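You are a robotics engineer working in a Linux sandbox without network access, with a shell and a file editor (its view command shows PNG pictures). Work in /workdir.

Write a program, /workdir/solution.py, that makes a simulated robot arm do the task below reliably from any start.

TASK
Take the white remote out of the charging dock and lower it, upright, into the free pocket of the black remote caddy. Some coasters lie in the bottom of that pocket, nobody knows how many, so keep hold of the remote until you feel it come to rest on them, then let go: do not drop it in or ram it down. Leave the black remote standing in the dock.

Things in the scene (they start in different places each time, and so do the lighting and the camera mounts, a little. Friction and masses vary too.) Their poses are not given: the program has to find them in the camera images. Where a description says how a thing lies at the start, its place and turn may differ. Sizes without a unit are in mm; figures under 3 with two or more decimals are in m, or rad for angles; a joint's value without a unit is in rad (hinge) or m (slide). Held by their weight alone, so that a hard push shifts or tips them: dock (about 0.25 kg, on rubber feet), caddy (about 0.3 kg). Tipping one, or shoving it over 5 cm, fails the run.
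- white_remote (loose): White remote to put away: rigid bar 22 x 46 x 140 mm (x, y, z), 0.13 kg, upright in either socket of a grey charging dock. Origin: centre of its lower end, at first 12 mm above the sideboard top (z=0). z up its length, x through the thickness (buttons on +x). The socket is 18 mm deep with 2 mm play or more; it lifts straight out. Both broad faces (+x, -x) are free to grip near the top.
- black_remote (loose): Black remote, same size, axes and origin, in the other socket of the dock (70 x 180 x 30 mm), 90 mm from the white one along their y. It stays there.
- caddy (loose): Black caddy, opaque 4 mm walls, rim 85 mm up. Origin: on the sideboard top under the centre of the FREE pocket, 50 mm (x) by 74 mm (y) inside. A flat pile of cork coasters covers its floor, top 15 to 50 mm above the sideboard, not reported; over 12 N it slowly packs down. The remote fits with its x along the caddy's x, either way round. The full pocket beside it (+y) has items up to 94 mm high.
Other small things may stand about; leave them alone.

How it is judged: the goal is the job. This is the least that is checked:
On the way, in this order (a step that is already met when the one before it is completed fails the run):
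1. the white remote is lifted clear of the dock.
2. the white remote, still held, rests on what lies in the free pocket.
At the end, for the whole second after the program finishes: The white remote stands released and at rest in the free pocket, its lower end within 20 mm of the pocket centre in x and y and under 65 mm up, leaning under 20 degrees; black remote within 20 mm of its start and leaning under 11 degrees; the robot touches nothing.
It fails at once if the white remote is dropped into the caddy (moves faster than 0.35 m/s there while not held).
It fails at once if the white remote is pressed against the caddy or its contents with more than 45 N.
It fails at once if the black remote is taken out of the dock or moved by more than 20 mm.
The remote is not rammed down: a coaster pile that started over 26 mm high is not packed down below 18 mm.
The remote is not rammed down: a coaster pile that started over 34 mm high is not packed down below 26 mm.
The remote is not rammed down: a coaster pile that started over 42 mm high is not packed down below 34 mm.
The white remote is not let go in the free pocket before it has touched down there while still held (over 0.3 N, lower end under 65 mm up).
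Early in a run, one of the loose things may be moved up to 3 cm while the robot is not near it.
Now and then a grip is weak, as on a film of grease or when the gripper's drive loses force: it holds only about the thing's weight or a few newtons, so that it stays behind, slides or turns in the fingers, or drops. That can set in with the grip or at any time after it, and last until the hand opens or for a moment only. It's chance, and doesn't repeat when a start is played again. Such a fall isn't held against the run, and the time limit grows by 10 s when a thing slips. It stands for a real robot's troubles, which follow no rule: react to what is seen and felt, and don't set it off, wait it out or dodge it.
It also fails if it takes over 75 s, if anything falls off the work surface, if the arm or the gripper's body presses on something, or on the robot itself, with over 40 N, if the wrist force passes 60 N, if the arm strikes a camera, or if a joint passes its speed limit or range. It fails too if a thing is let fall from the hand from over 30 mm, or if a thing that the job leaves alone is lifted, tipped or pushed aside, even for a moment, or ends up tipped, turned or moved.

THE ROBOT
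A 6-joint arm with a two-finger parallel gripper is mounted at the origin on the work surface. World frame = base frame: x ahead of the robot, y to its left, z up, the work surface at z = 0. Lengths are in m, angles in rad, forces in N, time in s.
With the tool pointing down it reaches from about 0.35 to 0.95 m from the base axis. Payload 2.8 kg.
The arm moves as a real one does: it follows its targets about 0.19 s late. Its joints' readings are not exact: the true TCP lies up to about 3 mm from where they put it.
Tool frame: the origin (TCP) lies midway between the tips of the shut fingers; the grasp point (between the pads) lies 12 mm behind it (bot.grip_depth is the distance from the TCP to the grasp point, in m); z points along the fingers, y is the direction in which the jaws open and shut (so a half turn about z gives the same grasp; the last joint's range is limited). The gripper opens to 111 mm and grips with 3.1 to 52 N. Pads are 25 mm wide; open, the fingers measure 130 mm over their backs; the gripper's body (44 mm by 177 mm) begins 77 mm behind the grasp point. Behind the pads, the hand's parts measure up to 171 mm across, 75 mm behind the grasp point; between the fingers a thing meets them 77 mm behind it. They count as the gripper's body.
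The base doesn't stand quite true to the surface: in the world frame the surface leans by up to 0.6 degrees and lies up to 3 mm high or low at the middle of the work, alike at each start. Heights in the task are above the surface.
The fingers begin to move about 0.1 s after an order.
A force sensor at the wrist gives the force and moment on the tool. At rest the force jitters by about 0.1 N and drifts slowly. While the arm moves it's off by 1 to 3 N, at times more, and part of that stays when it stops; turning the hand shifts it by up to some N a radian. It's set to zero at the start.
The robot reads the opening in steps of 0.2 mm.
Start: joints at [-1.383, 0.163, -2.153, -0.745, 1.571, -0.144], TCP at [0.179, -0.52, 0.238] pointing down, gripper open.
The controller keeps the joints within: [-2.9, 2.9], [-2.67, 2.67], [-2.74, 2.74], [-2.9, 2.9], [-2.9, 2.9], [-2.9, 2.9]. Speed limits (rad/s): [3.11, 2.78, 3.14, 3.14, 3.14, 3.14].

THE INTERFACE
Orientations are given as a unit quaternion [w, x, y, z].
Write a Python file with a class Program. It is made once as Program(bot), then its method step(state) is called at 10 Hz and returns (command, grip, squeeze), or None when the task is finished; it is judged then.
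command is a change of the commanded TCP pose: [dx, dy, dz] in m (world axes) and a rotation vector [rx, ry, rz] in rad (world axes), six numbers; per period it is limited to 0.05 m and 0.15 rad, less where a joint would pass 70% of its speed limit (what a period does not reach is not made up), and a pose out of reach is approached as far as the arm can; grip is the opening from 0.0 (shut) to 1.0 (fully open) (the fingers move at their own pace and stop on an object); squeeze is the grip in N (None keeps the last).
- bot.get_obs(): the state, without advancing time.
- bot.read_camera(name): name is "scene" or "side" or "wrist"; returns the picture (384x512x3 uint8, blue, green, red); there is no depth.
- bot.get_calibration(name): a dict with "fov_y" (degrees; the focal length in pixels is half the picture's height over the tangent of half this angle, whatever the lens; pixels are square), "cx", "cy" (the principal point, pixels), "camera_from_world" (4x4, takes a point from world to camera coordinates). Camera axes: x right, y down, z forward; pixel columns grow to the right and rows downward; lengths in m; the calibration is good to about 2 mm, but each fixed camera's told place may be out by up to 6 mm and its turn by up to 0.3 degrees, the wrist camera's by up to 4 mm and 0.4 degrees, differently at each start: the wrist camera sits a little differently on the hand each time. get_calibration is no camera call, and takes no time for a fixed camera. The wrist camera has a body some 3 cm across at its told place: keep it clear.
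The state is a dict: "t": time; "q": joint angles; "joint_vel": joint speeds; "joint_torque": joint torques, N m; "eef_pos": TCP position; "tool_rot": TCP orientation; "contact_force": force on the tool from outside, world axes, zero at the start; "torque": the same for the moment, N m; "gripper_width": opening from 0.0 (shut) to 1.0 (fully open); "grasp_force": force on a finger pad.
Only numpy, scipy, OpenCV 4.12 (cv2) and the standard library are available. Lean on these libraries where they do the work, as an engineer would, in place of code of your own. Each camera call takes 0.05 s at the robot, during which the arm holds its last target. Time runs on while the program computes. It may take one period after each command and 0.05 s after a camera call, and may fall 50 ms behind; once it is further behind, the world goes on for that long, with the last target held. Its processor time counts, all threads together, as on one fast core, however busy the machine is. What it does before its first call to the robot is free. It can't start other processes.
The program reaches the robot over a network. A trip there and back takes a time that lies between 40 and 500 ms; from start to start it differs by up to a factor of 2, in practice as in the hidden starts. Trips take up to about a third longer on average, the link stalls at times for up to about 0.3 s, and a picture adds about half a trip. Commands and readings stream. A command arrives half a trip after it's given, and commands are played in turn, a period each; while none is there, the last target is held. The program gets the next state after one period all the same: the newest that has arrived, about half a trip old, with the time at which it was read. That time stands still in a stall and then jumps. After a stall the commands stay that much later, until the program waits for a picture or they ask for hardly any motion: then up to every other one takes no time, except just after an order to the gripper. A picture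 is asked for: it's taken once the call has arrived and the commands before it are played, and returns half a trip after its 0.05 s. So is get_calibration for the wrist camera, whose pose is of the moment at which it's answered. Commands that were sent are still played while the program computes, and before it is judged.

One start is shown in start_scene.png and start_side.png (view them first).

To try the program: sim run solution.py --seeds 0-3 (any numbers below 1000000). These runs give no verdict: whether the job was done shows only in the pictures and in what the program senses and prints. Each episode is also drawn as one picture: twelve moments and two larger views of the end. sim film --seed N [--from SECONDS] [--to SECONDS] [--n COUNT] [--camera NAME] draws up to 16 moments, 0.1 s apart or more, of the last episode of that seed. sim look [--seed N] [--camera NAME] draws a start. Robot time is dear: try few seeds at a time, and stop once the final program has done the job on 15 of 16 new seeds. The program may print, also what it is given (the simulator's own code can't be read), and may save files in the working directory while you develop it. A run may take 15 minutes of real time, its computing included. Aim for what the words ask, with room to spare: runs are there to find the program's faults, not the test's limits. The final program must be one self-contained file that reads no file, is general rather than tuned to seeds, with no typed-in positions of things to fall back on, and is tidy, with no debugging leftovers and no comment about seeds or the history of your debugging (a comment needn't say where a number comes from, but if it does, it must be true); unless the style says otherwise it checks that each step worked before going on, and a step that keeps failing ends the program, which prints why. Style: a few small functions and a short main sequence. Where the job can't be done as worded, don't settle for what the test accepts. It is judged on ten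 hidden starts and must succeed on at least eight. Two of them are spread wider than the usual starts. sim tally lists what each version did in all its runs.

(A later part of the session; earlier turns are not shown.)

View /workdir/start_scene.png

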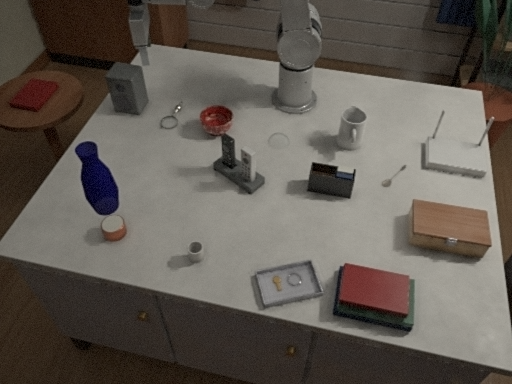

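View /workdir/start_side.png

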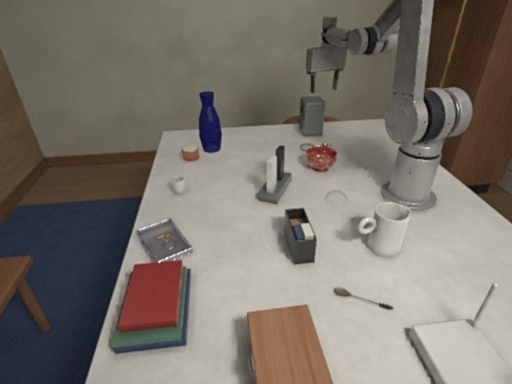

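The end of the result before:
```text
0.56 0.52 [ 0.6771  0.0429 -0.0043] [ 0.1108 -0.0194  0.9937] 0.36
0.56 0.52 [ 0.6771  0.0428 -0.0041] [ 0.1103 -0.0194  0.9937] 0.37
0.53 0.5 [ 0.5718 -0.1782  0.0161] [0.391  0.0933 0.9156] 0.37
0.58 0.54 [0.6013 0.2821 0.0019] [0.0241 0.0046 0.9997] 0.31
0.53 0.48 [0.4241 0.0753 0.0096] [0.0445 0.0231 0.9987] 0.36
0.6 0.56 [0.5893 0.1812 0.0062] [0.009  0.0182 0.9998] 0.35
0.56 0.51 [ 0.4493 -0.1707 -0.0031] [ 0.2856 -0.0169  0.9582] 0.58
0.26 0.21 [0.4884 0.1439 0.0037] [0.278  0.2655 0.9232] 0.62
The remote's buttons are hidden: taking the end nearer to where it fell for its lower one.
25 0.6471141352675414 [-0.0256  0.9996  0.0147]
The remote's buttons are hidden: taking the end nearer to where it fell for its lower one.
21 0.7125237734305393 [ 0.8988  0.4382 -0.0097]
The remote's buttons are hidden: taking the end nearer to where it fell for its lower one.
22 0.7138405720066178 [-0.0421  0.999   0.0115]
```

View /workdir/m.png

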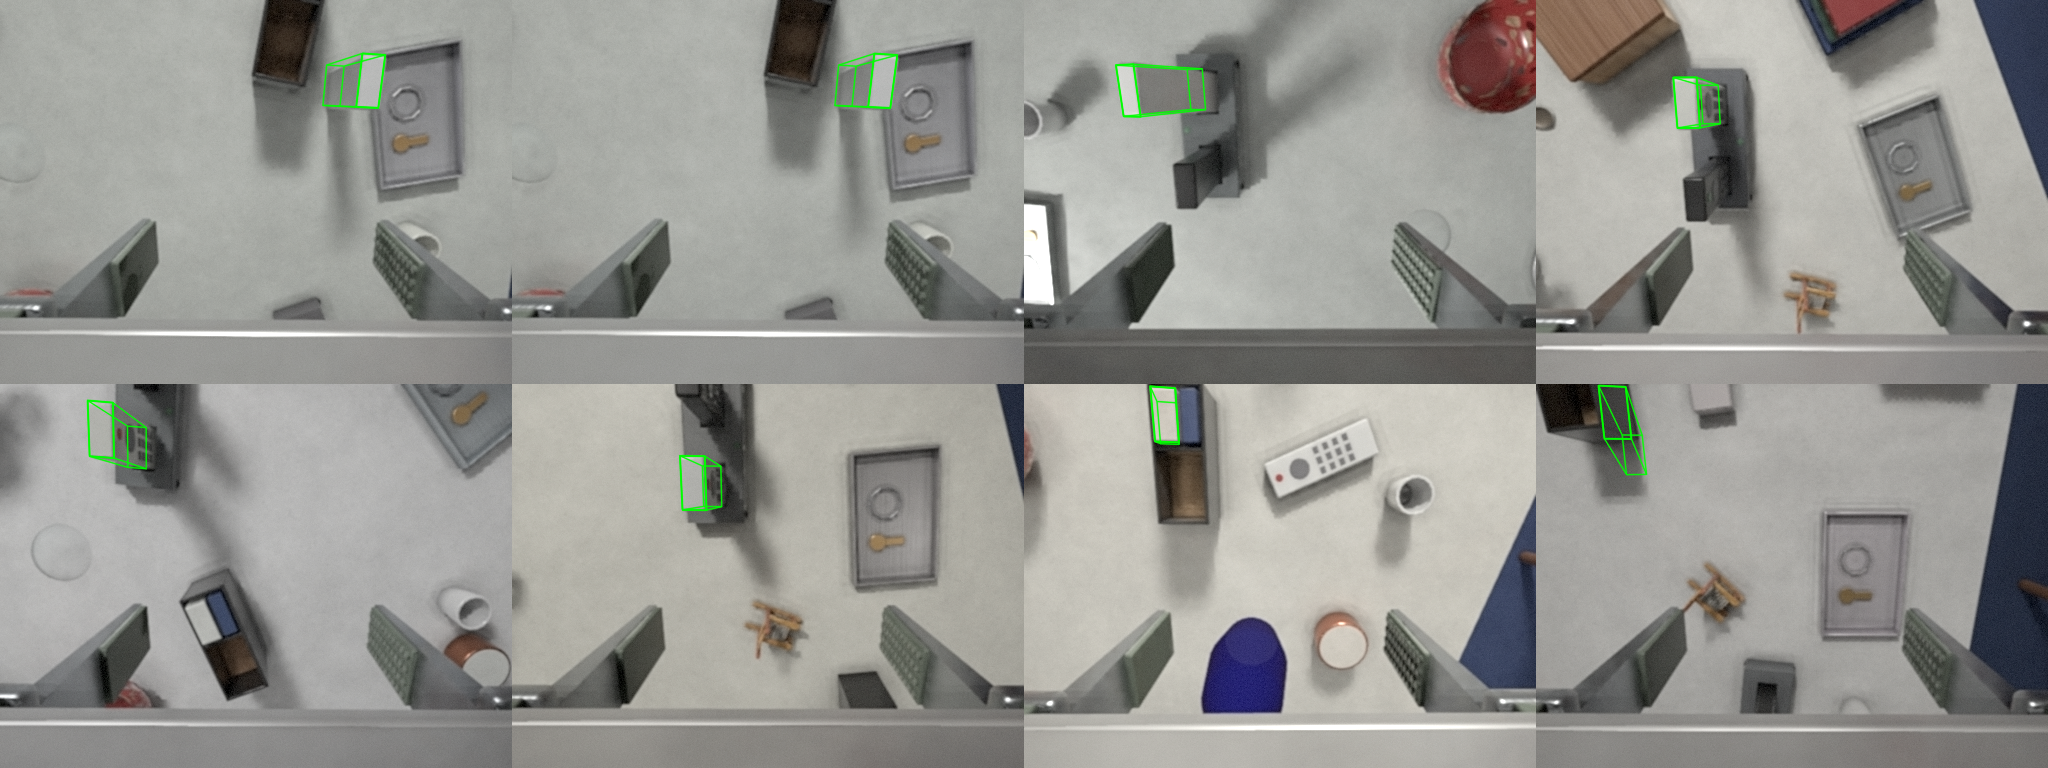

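```bash
cd /workdir && cat -n solution.py
```

```bash
cd /workdir && ls . dev data | head -150; cat dev/rec.py dev/inj.py; sim tally | tail -40
```

```text
     1	"""Move the white remote from its dock into the caddy's free pocket and set it down by feel.
     2	
     3	Things are found by fitting the edges of box models to the pictures. Poses are 4x4 matrices.
     4	Steps that move the arm are generators which yield one command per control period.
     5	"""
     6	import copy
     7	import itertools
     8	from collections import deque, namedtuple
     9	
    10	import cv2
    11	import numpy as np
    12	from scipy.optimize import differential_evolution
    13	from scipy.spatial.transform import Rotation
    14	
    15	PERIOD = 0.1
    16	OPENING = 0.111
    17	LIGHT = 4.0                 # squeeze at which the remote slides in the pads before the coasters pack down
    18	FIRM = 30.0                 # squeeze for holding it level
    19	SIZE = np.array([0.022, 0.046, 0.140])      # of the remote
    20	SEAT = 0.012                # height of its lower end in the dock
    21	GRIP_DEPTH = 0.044          # of the fingertips below its top
    22	SPARE = 0.024               # opening beyond the remote's size when the fingers pass it
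    23	RIM, HIGHEST_PILE = 0.085, 0.050
    24	CAMERA_OFFSET = 0.07        # of the wrist camera, along the tool's x
    25	WRIST_ROWS = 312            # the gripper's body fills the wrist picture below this row
    26	TRAVEL_HEIGHT = 0.285       # of the TCP; what it carries then clears the black remote
    27	ATTEMPTS = 4
    28	
    29	
    30	class Trouble(Exception):
    31	    """A step did not work."""
    32	
    33	
    34	# ---------------------------------------------------------------- geometry
    35	
    36	def pose(xyz=(0, 0, 0), rotvec=(0, 0, 0)):
    37	    """One pose, or a stack of them."""
    38	    T = np.zeros(np.shape(xyz)[:-1] + (4, 4))
    39	    T[..., :3, :3] = Rotation.from_rotvec(rotvec).as_matrix()
    40	    T[..., :3, 3], T[..., 3, 3] = xyz, 1
    41	    return T
    42	
    43	
    44	FLIP = pose(rotvec=(np.pi, 0, 0))
    45	HALF_TURN = pose(rotvec=(0, 0, np.pi))
    46	QUARTER_TURN = pose(rotvec=(0, 0, np.pi / 2))
    47	LYING = pose(rotvec=(0, -np.pi / 2, 0))     # a remote with its x up
    48	# Tool poses: on the remote's end, and slanting onto it when it lies with its x up.
    49	END_GRIP = pose((0, 0, SIZE[2] - GRIP_DEPTH)) @ QUARTER_TURN @ FLIP
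    50	SLANT_GRIP = pose((0.005, 0, 0.112), (0, np.pi / 6, 0)) @ FLIP
    51	
    52	
    53	def grid(*ranges):
    54	    """All points of a grid, given the values along each axis."""
    55	    return np.stack(np.meshgrid(*ranges), axis=-1).reshape(-1, len(ranges))
    56	
    57	
    58	def transform(T, points):
    59	    return points @ T[:3, :3].T + T[:3, 3]
    60	
    61	
    62	def at_height(T, z):
    63	    return pose((0, 0, z - T[2, 3])) @ T
    64	
    65	
    66	def x_up(remote):
    67	    """The turn about its length that brings a lying remote's x upwards."""
    68	    return max((pose(rotvec=(0, 0, k * np.pi / 2)) for k in range(4)), key=lambda turn: (remote @ turn)[2, 0])
    69	
    70	
    71	def tool_pose(state):
    72	    return pose(state["eef_pos"], Rotation.from_quat(state["tool_rot"], scalar_first=True).as_rotvec())
    73	
    74	
    75	def gap(A, B):
    76	    """The shift and the rotation vector, in world axes, that take A to B."""
    77	    return np.r_[B[:3, 3] - A[:3, 3], Rotation.from_matrix(B[:3, :3] @ A[:3, :3].T).as_rotvec()]
    78	
    79	
    80	def to_polar(T):
    81	    """Radius, bearing, height, wrist turn (from the bearing), pitch and roll of a tool pose."""
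    82	    x, y, z = T[:3, 3]
    83	    bearing = np.arctan2(y, x)
    84	    hand = pose(rotvec=(0, 0, -bearing)) @ T @ FLIP
    85	    return np.r_[np.hypot(x, y), bearing, z, Rotation.from_matrix(hand[:3, :3]).as_euler("ZYX")]
    86	
    87	
    88	def from_polar(p):
    89	    hand = pose((p[0], 0, p[2]), Rotation.from_euler("ZYX", p[3:]).as_rotvec())
    90	    return pose(rotvec=(0, 0, p[1])) @ hand @ FLIP
    91	
    92	
    93	# ---------------------------------------------------------------- vision
    94	
    95	Box = namedtuple("Box", "centre size contrast")
    96	DARK, BRIGHT, PALE, ANY = -0.6, 0.2, 0.08, 0    # log brightness of a box against what is behind it
    97	
    98	
    99	def box(low_mm, high_mm, contrast):
   100	    low, high = np.array(low_mm) / 1000, np.array(high_mm) / 1000
   101	    return Box((low + high) / 2, high - low, contrast)
   102	
   103	
   104	CADDY = [box((-29, -41, 0), (29, 105, 85), DARK)]
   105	# In the white remote's frame: the black remote with the dock, and the white one's own faces.
   106	DOCK = [box((-11, 67, 18), (11, 113, 140), DARK), box((-35, -45, -12), (35, 135, 18), DARK)]
   107	TOP = [box((-10.5, -22.5, 139.9), (10.5, 22.5, 140), BRIGHT)]
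   108	STANDING = TOP + [box((-10.5, -22.5, 40), (10.5, 22.5, 140), ANY)]
   109	BROAD_FACE = [box((10.9, -22.5, 0.5), (11, 22.5, 139.5), PALE)]
   110	NARROW_FACE = [box((-10.5, -23, 0.5), (10.5, -22.9, 139.5), PALE)]
   111	# In the tool frame: the open pads, and the side of a held remote that faces the wrist camera.
   112	PADS = [box((-12, 55.5, -46), (13, 60, -6), DARK), box((-12, -60, -46), (13, -55.5, -6), DARK)]
   113	HELD_SIDE = [box((22.9, -10.5, -44), (23, 10.5, 96), ANY)]
   114	
   115	CORNERS = np.array(list(itertools.product((-1, 1), repeat=3)))
   116	EDGES = np.array([(i, j) for i, j in itertools.combinations(range(8), 2) if sum(CORNERS[i] != CORNERS[j]) == 1])
   117	EDGE_FACES = CORNERS[EDGES].mean(1)
   118	
   119	
   120	def lookup(image, uv):
   121	    """Values of a one-channel image at a stack of lists of pixel positions; NaN outside it."""
   122	    flat = uv.reshape(len(uv), -1, 2).astype(np.float32)
   123	    return cv2.remap(image, flat, None, cv2.INTER_LINEAR, borderValue=np.nan).reshape(uv.shape[:-1])
   124	
   125	
   126	class View:
   127	    """A picture, scaled so that the table is about 1, with its camera's matrix and camera-from-world pose."""
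   128	
   129	    def __init__(self, image, calibration, camera, rows=None):
   130	        f = len(image) / 2 / np.tan(np.radians(calibration["fov_y"]) / 2)
   131	        self.K = np.array([[f, 0, calibration["cx"]], [0, f, calibration["cy"]], [0, 0, 1]])
   132	        self.camera = camera
   133	        self.colour = (image[:rows] / np.median(image[64:288:4, 96:416:4], axis=(0, 1))).astype(np.float32)
   134	        self.tones = {}
   135	
   136	    def tone(self, blur):
   137	        """Log brightness, in which strongly coloured things do not count as dark."""
   138	        if blur not in self.tones:
   139	            b, g, r = cv2.split(cv2.GaussianBlur(self.colour, (0, 0), blur))
   140	            grey = (b + g + r) / 3
   141	            chroma = np.maximum(np.ptp([b, g, r], axis=0) - 0.1, 0)
   142	            self.tones[blur] = np.log(np.maximum(grey, np.minimum(grey + 2 * chroma, 1)) + 0.1)
   143	        return self.tones[blur]
   144	
   145	    def whiteness(self):
   146	        """The same view, with all that is dark or coloured made one even grey."""
   147	        view = copy.copy(self)
   148	        view.colour, view.tones = np.maximum(self.colour.min(2, keepdims=True), 0.5).repeat(3, 2), {}
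   149	        return view
   150	
   151	    def project(self, T, points):
   152	        M = self.K @ (self.camera @ T)[..., :3, :]
   153	        p = points @ M[..., :3].swapaxes(-1, -2) + M[..., None, :, 3]
   154	        return p[..., :2] / p[..., 2:]
   155	
   156	    def read(self, image, points):
   157	        """Values of an image of this view at world points."""
   158	        return lookup(image, self.project(np.eye(4), points)[:, None])[:, 0]
   159	
   160	    def match(self, model, T, blur, samples=8):
   161	        """How well the model's edges show in the picture (at most 1), for each of a stack of poses."""
   162	        eye = np.linalg.inv(self.camera @ T)[:, :3, 3]
   163	        total = length = 0
   164	        for part in model:
   165	            corners = self.project(T, part.centre + CORNERS * part.size / 2)
   166	            start = corners[:, EDGES[:, 0]]
   167	            along = corners[:, EDGES[:, 1]] - start
   168	            size = np.linalg.norm(along, axis=2) + 1e-9
   169	            out = 1.5 * blur * along[..., ::-1] * (1, -1) / size[..., None]
   170	            out *= np.sign((out * (start - corners.mean(1, keepdims=True))).sum(2, keepdims=True))
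   171	            uv = start[:, :, None] + along[:, :, None] * ((np.arange(samples) + 0.5) / samples)[:, None]
   172	            inside, outside = (lookup(self.tone(blur), uv + side * out[:, :, None]) for side in (-1, 1))
   173	            jump = np.nan_to_num(inside - outside) / (part.contrast or 0.15)
   174	            strength = (jump / (1 + abs(jump))).mean(2)
   175	            faces_seen = ((eye - part.centre)[:, None] * EDGE_FACES > part.size / 2).sum(2)
   176	            if part.contrast == ANY:
   177	                strength, weight = abs(strength), size * (faces_seen > 0)
   178	            else:
   179	                weight = size * (faces_seen == 1)
   180	            total += (weight * strength).sum(1)
   181	            length += weight.sum(1)
   182	        return total / length
   183	
   184	
   185	def fit(model, guess, span, views, blur, rounds=40, pivot=None):
   186	    """The best pose and its score, within span (shifts along, and turns about, the model's axes) of the guess."""
   187	    free = np.flatnonzero(span)
   188	    pivot = model[0].centre if pivot is None else np.array(pivot)
   189	
   190	    def poses(x):
   191	        change = np.zeros((x.shape[1], 6))
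   192	        change[:, free] = x.T
   193	        return guess @ pose(change[:, :3] + pivot, change[:, 3:]) @ pose(-pivot)
   194	
   195	    def cost(x):
   196	        T = poses(x)
   197	        return -np.mean([view.match(model, T, blur) for view in views], axis=0)
   198	
   199	    best = differential_evolution(cost, [(-span[i], span[i]) for i in free], x0=np.zeros(len(free)),
   200	                                  popsize=20, maxiter=rounds, tol=0.003, polish=False,
   201	                                  vectorized=True, updating="deferred", rng=0)
   202	    return poses(best.x[:, None])[0], -best.fun
   203	
   204	
   205	def search(model, rest, spots, degrees, span, views):
   206	    """The best pose and its score, trying the model's first box at every spot and turn about the vertical."""
   207	    if not len(spots):
   208	        return rest, 0
   209	    T = [pose(spots, (0, 0, turn)) @ rest @ pose(-model[0].centre) for turn in np.radians(degrees)]
   210	    score = np.array([sum(view.match(model, t, 1.3, 3) for view in views) for t in T])
   211	    found = [fit(model, T[score[:, i].argmax()][i], span, views, 1.3, 10) for i in np.argsort(score.max(0))[-4:]]
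   212	    return max(found, key=lambda candidate: candidate[1])
   213	
   214	
   215	def table_spots(step, z):
   216	    """A grid over what the arm can reach."""
   217	    spots = grid(np.arange(0.2, 0.95, step), np.arange(-0.55, 0.55, step), [z])
   218	    return spots[abs(np.hypot(*spots.T[:2]) - 0.63) < 0.33]
   219	
   220	
   221	def find_dark(model, height, views, away_from=(0, 0, 0)):
   222	    """A dark upright thing anywhere in front of the robot."""
   223	    spots = table_spots(0.01, height + model[0].centre[2])
   224	    dark = views[0].read(views[0].tone(1.3), spots) < -0.3
   225	    apart = np.linalg.norm((spots - away_from)[:, :2], axis=1) > 0.08
   226	    found, score = search(model, np.eye(4), spots[dark & apart], range(0, 360, 15), (0.015, 0.015, 0, 0, 0, 0.25), views)
   227	    if score < 0.12:
   228	        raise Trouble("the dock or the caddy is not in sight")
   229	    return found
   230	
   231	
   232	def find_lying(view, now, before):
   233	    """A remote lying in a wrist view, where the fixed views have changed: its upper face, pose and score."""
   234	    found = []
   235	    for face, rest, height in ((BROAD_FACE, LYING, SIZE[0]), (NARROW_FACE, LYING @ QUARTER_TURN, SIZE[1])):
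   236	        spots = table_spots(0.006, height)
   237	        changed = np.zeros(len(spots), bool)
   238	        for new, old in zip(now, before):
   239	            change = new.tone(1) - old.tone(1)
   240	            detail = cv2.dilate(abs(change - cv2.GaussianBlur(change, (0, 0), 6)), np.ones((9, 9)))
   241	            changed |= new.read(detail, spots) > 0.08
   242	        pale = view.read(cv2.dilate(view.tone(1), np.ones((9, 9))), spots) > -0.2
   243	        span = (0.008, 0.008, 0.008, 0.1, 0.1, 0)
   244	        found.append((face, *search(face, rest, spots[changed & pale], range(0, 180, 6), span, [view])))
   245	    return max(found, key=lambda candidate: candidate[2])
   246	
   247	
   248	def right_way_up(remote, views, dropped_at):
   249	    """A lying remote's pose with its z towards the red button or, face down, away from where it fell."""
   250	    ways = remote, remote @ pose((0, 0, SIZE[2])) @ FLIP
   251	    button = grid([-SIZE[0] / 2, SIZE[0] / 2], np.linspace(-0.006, 0.006, 7), np.linspace(0.12, 0.134, 8))
   252	    red = np.zeros(2)
   253	    for view in views:
   254	        redness = cv2.GaussianBlur(view.colour[..., 2] - view.colour[..., 1], (0, 0), 1)
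   255	        red = np.maximum(red, [np.nan_to_num(view.read(redness, transform(T, button))).max() for T in ways])
   256	    if np.ptp(red) > 0.04:
   257	        return ways[red.argmax()]
   258	    print("The remote's buttons are hidden: taking the end nearer to where it fell for its lower one.")
   259	    return min(ways, key=lambda T: np.linalg.norm((T[:3, 3] - dropped_at)[:2]))
   260	
   261	
   262	def free_pocket(caddy, view):
   263	    """The caddy's pose the right way round: the full pocket's items look bluer than the cork."""
   264	    ways = caddy, caddy @ pose((0, 2 * CADDY[0].centre[1], 0)) @ HALF_TURN
   265	    items = grid(np.linspace(-0.018, 0.018, 7), np.linspace(0.05, 0.09, 9), [0.09])
   266	    return max(ways, key=lambda T: np.nan_to_num(view.read(view.colour[..., 0], transform(T, items))).mean())
   267	
   268	
   269	def clear_place(view, near):
   270	    """Where to lay the remote, side on to the robot, with bare table round it and under the slanting hand."""
   271	    edges = cv2.morphologyEx(cv2.GaussianBlur(view.colour, (0, 0), 1.5), cv2.MORPH_GRADIENT, np.ones((5, 5))).max(2)
   272	    bare = cv2.distanceTransform((edges < 0.2).astype(np.uint8), cv2.DIST_L2, 3)
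   273	    area = grid([0], np.linspace(-0.09, 0.09, 13), np.linspace(0, 0.33, 23))
   274	    area = area[(abs(area[:, 1]) < 0.05) | (abs(area[:, 2] - 0.22) < 0.06)]
   275	    choices = grid(np.linspace(0.51, 0.78, 12), np.linspace(-0.7, 0.7, 29), np.radians([-110, -95, -80, 80, 95]))
   276	    radius, bearing, turn = choices.T[..., None]
   277	    places = pose(0 * choices, bearing * (0, 0, 1)) @ pose(radius * (1, 0, 0), turn * (0, 0, 1)) @ LYING
   278	    margin = np.nan_to_num(lookup(bare, view.project(places, area))).min(1)
< truncated lines 279-325 >
...     self.held = None
   326	                raise Trouble("the remote slipped out of the fingers")
   327	
   328	    def wait(self, seconds, until=lambda: False):
   329	        for _ in range(round(seconds / PERIOD)):
   330	            if until():
   331	                break
   332	            yield from self.send(self.target)
   333	
   334	    def move(self, goal, speed=0.4, settle=True, guard=15.0, tries=2):
   335	        """Move smoothly, swinging round the base. A change of force beyond guard stops the move."""
   336	        a, b = to_polar(self.target), to_polar(goal)
   337	        distance = np.linalg.norm((b - a)[:3] * (1, max(a[0], b[0]), 1))
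   338	        turn = np.linalg.norm((b - a)[3:] + (b[1] - a[1], 0, 0))
   339	        steps = 1 + int(1.5 * max(distance / speed, turn / 1.3, abs(b[3] - a[3]) / 1.7) / PERIOD)
   340	        before = self.state["contact_force"]
   341	        for u in np.minimum(np.arange(1, steps + 20 * settle + 1) / steps, 1):
   342	            yield from self.send(from_polar(a + (b - a) * u * u * (3 - 2 * u)))
   343	            if np.linalg.norm(self.state["contact_force"] - before) > guard:
   344	                yield from self.send(tool_pose(self.state))
   345	                raise Trouble("the hand met something on its way")
   346	            error = np.linalg.norm(gap(tool_pose(self.state), goal) * (1, 1, 1, 0.1, 0.1, 0.1))
   347	            if u == 1 and error < 0.0025 and abs(self.state["joint_vel"]).max() < 0.025:
   348	                return
   349	        if settle and error > 0.004:    # the controller has dropped part of the commands
   350	            self.target = tool_pose(self.state)
   351	            if tries == 1:
   352	                raise Trouble("the arm does not reach its goal")
   353	            yield from self.move(goal, speed, settle, guard, tries - 1)
   354	
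   355	    def rise(self):
   356	        yield from self.move(at_height(self.target, max(self.target[2, 3], TRAVEL_HEIGHT)), 0.3, settle=False)
   357	
   358	    def descend_to(self, goal):
   359	        """Travel to above the goal, then go down to it."""
   360	        near = np.linalg.norm((goal - self.target)[:2, 3]) < 0.12
   361	        yield from self.move(at_height(goal, max(self.target[2, 3], 0.17 if near else TRAVEL_HEIGHT)), settle=False)
   362	        yield from self.move(goal, 0.3)
   363	
   364	    def nearest(self, *goals):
   365	        """The goal with the least wrist turn within range; a tilted hand is kept off the base and the table's ends."""
   366	        def cost(T):
   367	            turn, lean = to_polar(T)[3], T[0, 2] - np.sign(T[1, 3]) * T[1, 2]
   368	            return abs(turn - to_polar(self.target)[3]) + 6 * lean + 30 * (abs(turn) > 2.4)
   369	        return min(goals, key=cost)
   370	
   371	    def look_down_on(self, xyz, axis, aside=0.0):
   372	        """Take a wrist picture from above a point, or from aside of that, with the tool's x along a level axis."""
   373	        above = pose((*xyz[:2], TRAVEL_HEIGHT), (0, 0, np.arctan2(axis[1], axis[0]))) @ pose((0, aside, 0)) @ FLIP
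   374	        back = pose((-CAMERA_OFFSET, 0, 0))
   375	        goal = to_polar(self.nearest(above @ back, above @ HALF_TURN @ back))
   376	        yield from self.move(from_polar(np.r_[np.clip(goal[0], 0.35, 0.9), goal[1:]]))
   377	        return self.look("wrist")
   378	
   379	    def look_round(self, xyz, axis, aside):
   380	        """Take wrist pictures of a point from both sides of a level axis through it."""
   381	        first = yield from self.look_down_on(xyz, axis, -aside)
   382	        return [first, (yield from self.look_down_on(xyz, axis, aside))]
   383	
   384	    def feel_down(self, slow_below, lowest, creep):
   385	        """Lower what is held until it rests; gives the TCP's height at the touch."""
   386	        yield from self.wait(0.4)
   387	        free = np.mean(self.lifts)
   388	        while True:
   389	            height, at_end = self.state["eef_pos"][2], self.target[2, 3] <= lowest
   390	            if self.lifts[-1] - free > 2.5 or at_end:
   391	                yield from self.wait(0.8)
   392	                # A weak grip passes on little more than the loss of the remote's weight.
   393	                if min(self.lifts) - free > (0.7 if at_end else 2):
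   394	                    return height
   395	                if at_end:
   396	                    raise Trouble("felt nothing for the remote to rest on")
   397	            speed = creep if self.target[2, 3] < slow_below else 0.03
   398	            # The target must not run far ahead of the readings when the link stalls.
   399	            lead = self.state["eef_pos"][2] - self.target[2, 3]
   400	            step = np.clip(0.002 + 0.7 * speed - lead, 0, speed * PERIOD)
   401	            yield from self.send(pose((0, 0, -step)) @ self.target)
   402	
   403	    def release(self):
   404	        """Let go and lift the fingers off the remote."""
   405	        self.opening, self.held = self.width() + SPARE, None
   406	        yield from self.wait(2, until=lambda: self.width() > self.opening - 0.005)
   407	        if self.width() < self.opening - 0.005:
   408	            raise Trouble("the fingers did not open")
   409	        yield from self.move(pose((0, 0, 0.07)) @ self.target, 0.15, settle=False)
   410	
   411	
   412	# ---------------------------------------------------------------- the job
   413	
   414	def align_camera(arm):
   415	    """Correct the wrist camera's told place by where it sees the open fingers."""
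   416	    view, tool = arm.look("wrist"), tool_pose(arm.state)
   417	    seen, score = fit(PADS, tool, (0.006, 0.006, 0.005, 0, 0, 0), [view], 1, 80)
   418	    if score > 0.15:
   419	        arm.camera_from_tool = arm.camera_from_tool @ np.linalg.inv(tool) @ seen
   420	
   421	
   422	def measure(arm, model, guess, least_score, name):
   423	    """Refine an upright thing's pose from straight above; gives the picture too."""
   424	    for _ in range(3):
   425	        view = yield from arm.look_down_on(transform(guess, model[0].centre), guess[:, 1])
   426	        rough, _ = fit(model, guess, (0.045, 0.045, 0, 0, 0, 0.35), [view], 3, 60)
   427	        found, score = fit(model, rough, (0.005, 0.005, 0.015, 0, 0, 0.08), [view], 1)
   428	        shift = np.linalg.norm((found - guess)[:2, 3])
   429	        guess = at_height(found, guess[2, 3])
   430	        if score > least_score and shift < 0.038:
   431	            return guess, view
   432	    raise Trouble(f"the {name} is not where it was expected")
   433	
   434	
   435	def measure_caddy(arm, guess):
   436	    return free_pocket(*(yield from measure(arm, CADDY, guess, 0.3, "caddy")))
   437	
   438	
   439	def pick(arm, remote, grip, squeeze):
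   440	    """Grip the remote with the tool at grip, draw it out along the fingers and lift it."""
   441	    across = abs(remote[:3, :3].T @ grip[:3, 1]) @ SIZE
   442	    arm.last_known.extend([remote] * arm.last_known.maxlen)
   443	    arm.opening, arm.squeeze = across + SPARE, squeeze
   444	    yield from arm.descend_to(grip @ pose((0, 0, -0.07)))
   445	    yield from arm.move(grip, 0.1, guard=8)
   446	    arm.opening = 0
   447	    yield from arm.wait(2, until=lambda: arm.state["grasp_force"] > 0.8 * squeeze)
   448	    if abs(arm.width() - across) > 0.003 or arm.state["grasp_force"] < squeeze / 2:
   449	        raise Trouble("the fingers have no hold on the remote")
   450	    arm.held = np.linalg.inv(tool_pose(arm.state)) @ remote
   451	    yield from arm.move(grip @ pose((0, 0, -0.085)), 0.12, settle=False)
   452	    yield from arm.rise()
   453	
   454	
   455	def pick_standing(arm, remote):
   456	    yield from pick(arm, remote, arm.nearest(remote @ END_GRIP, remote @ END_GRIP @ HALF_TURN), LIGHT)
   457	
   458	
   459	def pick_lying(arm, remote, things):
   460	    """Grip a lying remote from above, as near its middle as the things beside it allow."""
   461	    level = remote @ x_up(remote)
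   462	    opening = abs(x_up(remote)[:3, 1]) @ SIZE + SPARE
   463	    grips = [level @ pose((0, 0, along), (0, np.pi / 2, 0)) @ FLIP for along in (0.07, 0.05, 0.09, 0.03, 0.11)]
   464	    grips = [at_height(T, max(T[2, 3], 0.008)) for T in grips]
   465	    grip = max(grips, key=lambda T: min(room(T, opening, things), 0.008))
   466	    if room(grip, opening, things) < 0.001:
   467	        raise Trouble("there is no room for the hand where the remote lies")
   468	    yield from pick(arm, remote, arm.nearest(grip, grip @ HALF_TURN), FIRM)
   469	
   470	
   471	def regrip(arm, lying, view):
   472	    """Lay the remote down in a clear place, and take it again at a slant so that it can be stood up."""
   473	    height = min(lying[2, 3], transform(lying, SIZE * (0, 0, 1))[2])
   474	    turn = x_up(lying)
   475	    rest = at_height(clear_place(view, lying[:3, 3]), height) @ np.linalg.inv(arm.held @ turn)
   476	    yield from arm.descend_to(pose((0, 0, 0.018)) @ rest)
   477	    yield from arm.feel_down(rest[2, 3] + 0.008, rest[2, 3] - 0.015, 0.004)
   478	    remote = tool_pose(arm.state) @ arm.held
   479	    yield from arm.release()
   480	    yield from pick(arm, remote, remote @ turn @ SLANT_GRIP, FIRM)
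   481	
   482	
   483	def find_again(arm, before):
   484	    """The remote's pose after a slip: lying nearby, or standing more or less where it left the hand."""
   485	    last = arm.last_known[0]
   486	    radius, bearing = to_polar(last)[:2]
   487	    arm.opening = OPENING
   488	    yield from arm.move(from_polar((radius - 0.03, bearing, 0.48, 0, 0, 0)))
   489	    high = arm.look("wrist")
   490	    face, remote, score = find_lying(high.whiteness(), [arm.look("scene"), arm.look("side")], before)
   491	    if score > 0.52:
   492	        views = yield from arm.look_round(transform(remote, face[0].centre), remote[:, 2], 0.15)
   493	        remote, score = fit(face, remote, (0.015, 0.015, 0.012, 0.3, 0.3, 0), [v.whiteness() for v in [high] + views], 2, 60)
   494	        remote, score = fit(face, remote, (0.004, 0.004, 0.004, 0.04, 0.04, 0), [v.whiteness() for v in views], 1)
   495	        if score > 0.45:
   496	            return right_way_up(remote, views, last[:3, 3])
   497	    views = [high] + (yield from arm.look_round(last[:3, 3], last[:, 1], 0.1))
   498	    upright = pose((*last[:2, 3], 0.02), (0, 0, np.arctan2(-last[0, 1], last[1, 1])))
   499	    rough, _ = fit(STANDING, upright, (0.07, 0.06, 0.04, 0.4, 0.6, 0.4), views, 2, 120)
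   500	    remote, score = fit(STANDING, rough, (0.003, 0.003, 0.005, 0.15, 0.15, 0.08), views, 1)
   501	    if score < 0.4:
   502	        raise Trouble("the remote is neither standing nor lying near where it was lost")
   503	    return remote
   504	
   505	
   506	def check_hold(arm):
   507	    """See whether the remote has slid or turned in an end grip, and allow for it."""
   508	    view, tool = arm.look("wrist"), tool_pose(arm.state)
   509	    seen, score = fit(HELD_SIDE, tool @ pose((0, 0, 0.014)), (0.002, 0.002, 0.026, 0, 0.25, 0), [view], 1, 80,
   510	                      pivot=(0, 0, -0.028))
   511	    held = np.linalg.inv(tool) @ seen @ np.linalg.inv(END_GRIP)
   512	    shift = held[:3, 3] - arm.held[:3, 3]
   513	    if score > 0.45 and (abs(shift[0]) > 0.004 or abs(shift[2]) > 0.008):
   514	        print(f"The remote's lower end has moved {1000 * np.linalg.norm(shift):.0f} mm in the hand.")
   515	        arm.held = held
   516	
   517	
   518	def set_down(arm, caddy):
   519	    """Lower the remote into the pocket until it rests there, and let go."""
   520	    def hover():
   521	        above = pose((0, 0, RIM + 0.045)) @ caddy
   522	        return arm.nearest(above @ np.linalg.inv(arm.held), above @ HALF_TURN @ np.linalg.inv(arm.held))
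   523	
   524	    yield from arm.descend_to(hover())
   525	    if abs(arm.held[2, 2]) > 0.95:
   526	        check_hold(arm)
   527	        yield from arm.move(hover(), 0.1)
   528	    arm.squeeze = LIGHT
   529	    reach = arm.target[2, 3] - (arm.target @ arm.held)[2, 3]    # from the TCP down to the remote's lower end
   530	    touch = yield from arm.feel_down(HIGHEST_PILE + 0.012 + reach, RIM + 0.010, 0.008)
   531	    if touch - reach > RIM - 0.012:
   532	        raise Trouble("the remote caught on the rim")
   533	    yield from arm.release()
   534	    yield from arm.rise()
   535	    top, _ = yield from measure(arm, TOP, at_height(caddy, touch - reach), 0.45, "remote")
   536	    if abs((np.linalg.inv(caddy) @ top)[:2, 3]).max() > 0.018:
   537	        raise Trouble("the remote does not stand upright in the pocket")
   538	    print(f"The remote stands in the pocket, on about {1000 * (touch - reach):.0f} mm of coasters.")
   539	
   540	
   541	def job(bot):
   542	    arm = Arm(bot)
   543	    align_camera(arm)
   544	    before = [arm.look("scene"), arm.look("side")]
   545	    caddy = find_dark(CADDY, 0, before)
   546	    socket = find_dark(DOCK, SEAT, before, away_from=transform(caddy, CADDY[0].centre))
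   547	    yield from arm.rise()
   548	    socket, _ = yield from measure(arm, TOP, socket, 0.45, "remote")
   549	    for attempt in range(ATTEMPTS):
   550	        try:
   551	            yield from arm.rise()
   552	            if arm.held is None:
   553	                remote = (yield from find_again(arm, before)) if attempt else socket
   554	                if remote[2, 2] > 0.5:
   555	                    yield from pick_standing(arm, remote)
   556	                else:
   557	                    caddy = yield from measure_caddy(arm, caddy)
   558	                    yield from pick_lying(arm, remote, [(DOCK, socket), (CADDY, caddy)])
   559	            if abs(arm.held[2, 2]) < 0.5:       # held crosswise
   560	                yield from regrip(arm, remote, before[0])
   561	            if abs(arm.held[2, 2]) > 0.95:      # held by its end, which leaves the camera a view of the caddy
   562	                caddy = yield from measure_caddy(arm, caddy)
   563	            return (yield from set_down(arm, caddy))
   564	        except Trouble as trouble:
   565	            print(f"Attempt {attempt + 1} failed at {arm.state['t']:.1f} s: {trouble}.")
   566	            if arm.held is None:
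   567	                arm.opening = max(arm.opening, arm.width() + 0.01)
   568	    yield from arm.rise()
   569	    raise Trouble(f"{ATTEMPTS} attempts have failed")
   570	
   571	
   572	class Program:
   573	    def __init__(self, bot):
   574	        self.job, self.started = job(bot), False
   575	
   576	    def step(self, state):
   577	        try:
   578	            command = self.job.send(state if self.started else None)
   579	        except StopIteration:
   580	            return None
   581	        except Trouble as trouble:
   582	            print(f"Giving up: {trouble}.")
   583	            return None
   584	        self.started = True
   585	        return command
```

```text
.:
data
dev
m.png
pics
solution.py
start_scene.png
start_side.png
z.png

data:
looks
probe.pkl
proto0.pkl
proto1.pkl
run0.pkl
run1.pkl
run10.pkl
run11.pkl
run12.pkl
run13.pkl
run14.pkl
run15.pkl
run16.pkl
run17.pkl
run18.pkl
run19.pkl
run2.pkl
run20.pkl
run21.pkl
run22.pkl
run23.pkl
run24.pkl
run25.pkl
run3.pkl
run4.pkl
run5.pkl
run6.pkl
run7.pkl
run8.pkl
run9.pkl

dev:
drop.py
drop_job.py
inj.py
kin.py
probe.py
proto.py
proto_main.py
rec.py
rect.py
run.py
show.py
t1.py
t10.py
t2.py
t3.py
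t4.py
t5.py
t6.py
t7.py
t8.py
t9.py
tr.py
util.py
v1.py
vis.py
z.py

# ---- development recorder
import pickle, os
np.set_printoptions(precision=4,suppress=True,linewidth=170)
class Spy:
    def __init__(s,bot): s.bot=bot; s.rec=[]
    def __getattr__(s,k): return getattr(s.bot,k)
_look=Arm.look
REC=[]
def look(self,name):
    orig=self.bot
    class B:
        def __getattr__(s,k): return getattr(orig,k)
        def read_camera(s,n):
            s.im=orig.read_camera(n); return s.im
    b=self.bot=B(); v=_look(self,name); self.bot=orig
    REC.append(dict(name=name,im=b.im,cal=self.calibration[name],cam=v.camera,st=self.state,holding=self.held is not None))
    return v
Arm.look=look
_P=Program
class Program(_P):
    def __init__(s,bot):
        super().__init__(bot); s.log=[]; REC.clear()
    def step(s,st):
        r=super().step(st); r=s.inject(st,r); s.log.append((st,r))
        if r is None:
            n=len([f for f in os.listdir('/workdir/data') if f.startswith('run')])
            pickle.dump((list(REC),s.log),open(f'/workdir/data/run{n}.pkl','wb')); print('saved run',n)
        return r
    def inject(s,st,r): return r

_fit=fit
def fit(model,guess,span,views,blur,rounds=40,pivot=None):
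    T,sc=_fit(model,guess,span,views,blur,rounds,pivot)
    if rounds>10: print('  fit',[k for k,v in globals().items() if v is model][0],T[:3,3],gap(np.eye(4),np.linalg.inv(guess)@T),round(sc,2))
    return T,sc

# ---- injected faults (development only)
ARM=[]
_init=Arm.__init__
def init(self,bot): _init(self,bot); ARM[:]=[self]
Arm.__init__=init
def inject(s,st,r):
    if r is None or not ARM: return r
    arm=ARM[0]
    if not hasattr(s,'n'): s.n=0; s.fire=None
    if arm.held is not None and s.fire is None:
        s.n+=1
        if TRIGGER(s.n,arm): s.fire=0; print('INJECT drop at',st['t'],st['eef_pos'])
    if s.fire is not None and s.fire<3:
        s.fire+=1; return r[0],0.03/OPENING,r[2]
    return r
Program.inject=inject
version 1, dev/probe.py: 1 runs, on seeds 0; peak wrist force 2 N, highest fall 0 mm, largest shift of a thing to be left alone 0 mm
version 2, dev/proto.py: 2 runs, on seeds 1-2; peak wrist force 14 N, highest fall 0 mm, largest shift of a thing to be left alone 1 mm
version 3, dev/run.py: 6 runs, on seeds 3-8; peak wrist force 13 N, highest fall 0 mm, largest shift of a thing to be left alone 1 mm
version 4, dev/drop.py: 8 runs, on seeds 10-17; peak wrist force 16 N, highest fall 156 mm, largest shift of a thing to be left alone 2 mm
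version 5, dev/run.py: 4 runs, on seeds 18-21; peak wrist force 8 N, highest fall 0 mm, largest shift of a thing to be left alone 0 mm
version 6, dev/drop.py: 4 runs, on seeds 22-25; peak wrist force 7 N, highest fall 150 mm, largest shift of a thing to be left alone 24 mm
version 7, dev/drop.py: 4 runs, on seeds 22-25; peak wrist force 63 N, highest fall 163 mm, largest shift of a thing to be left alone 47 mm
version 8, dev/drop.py: 4 runs, on seeds 30-33; peak wrist force 16 N, highest fall 156 mm, largest shift of a thing to be left alone 5 mm
The program as it stands hasn't run.
```

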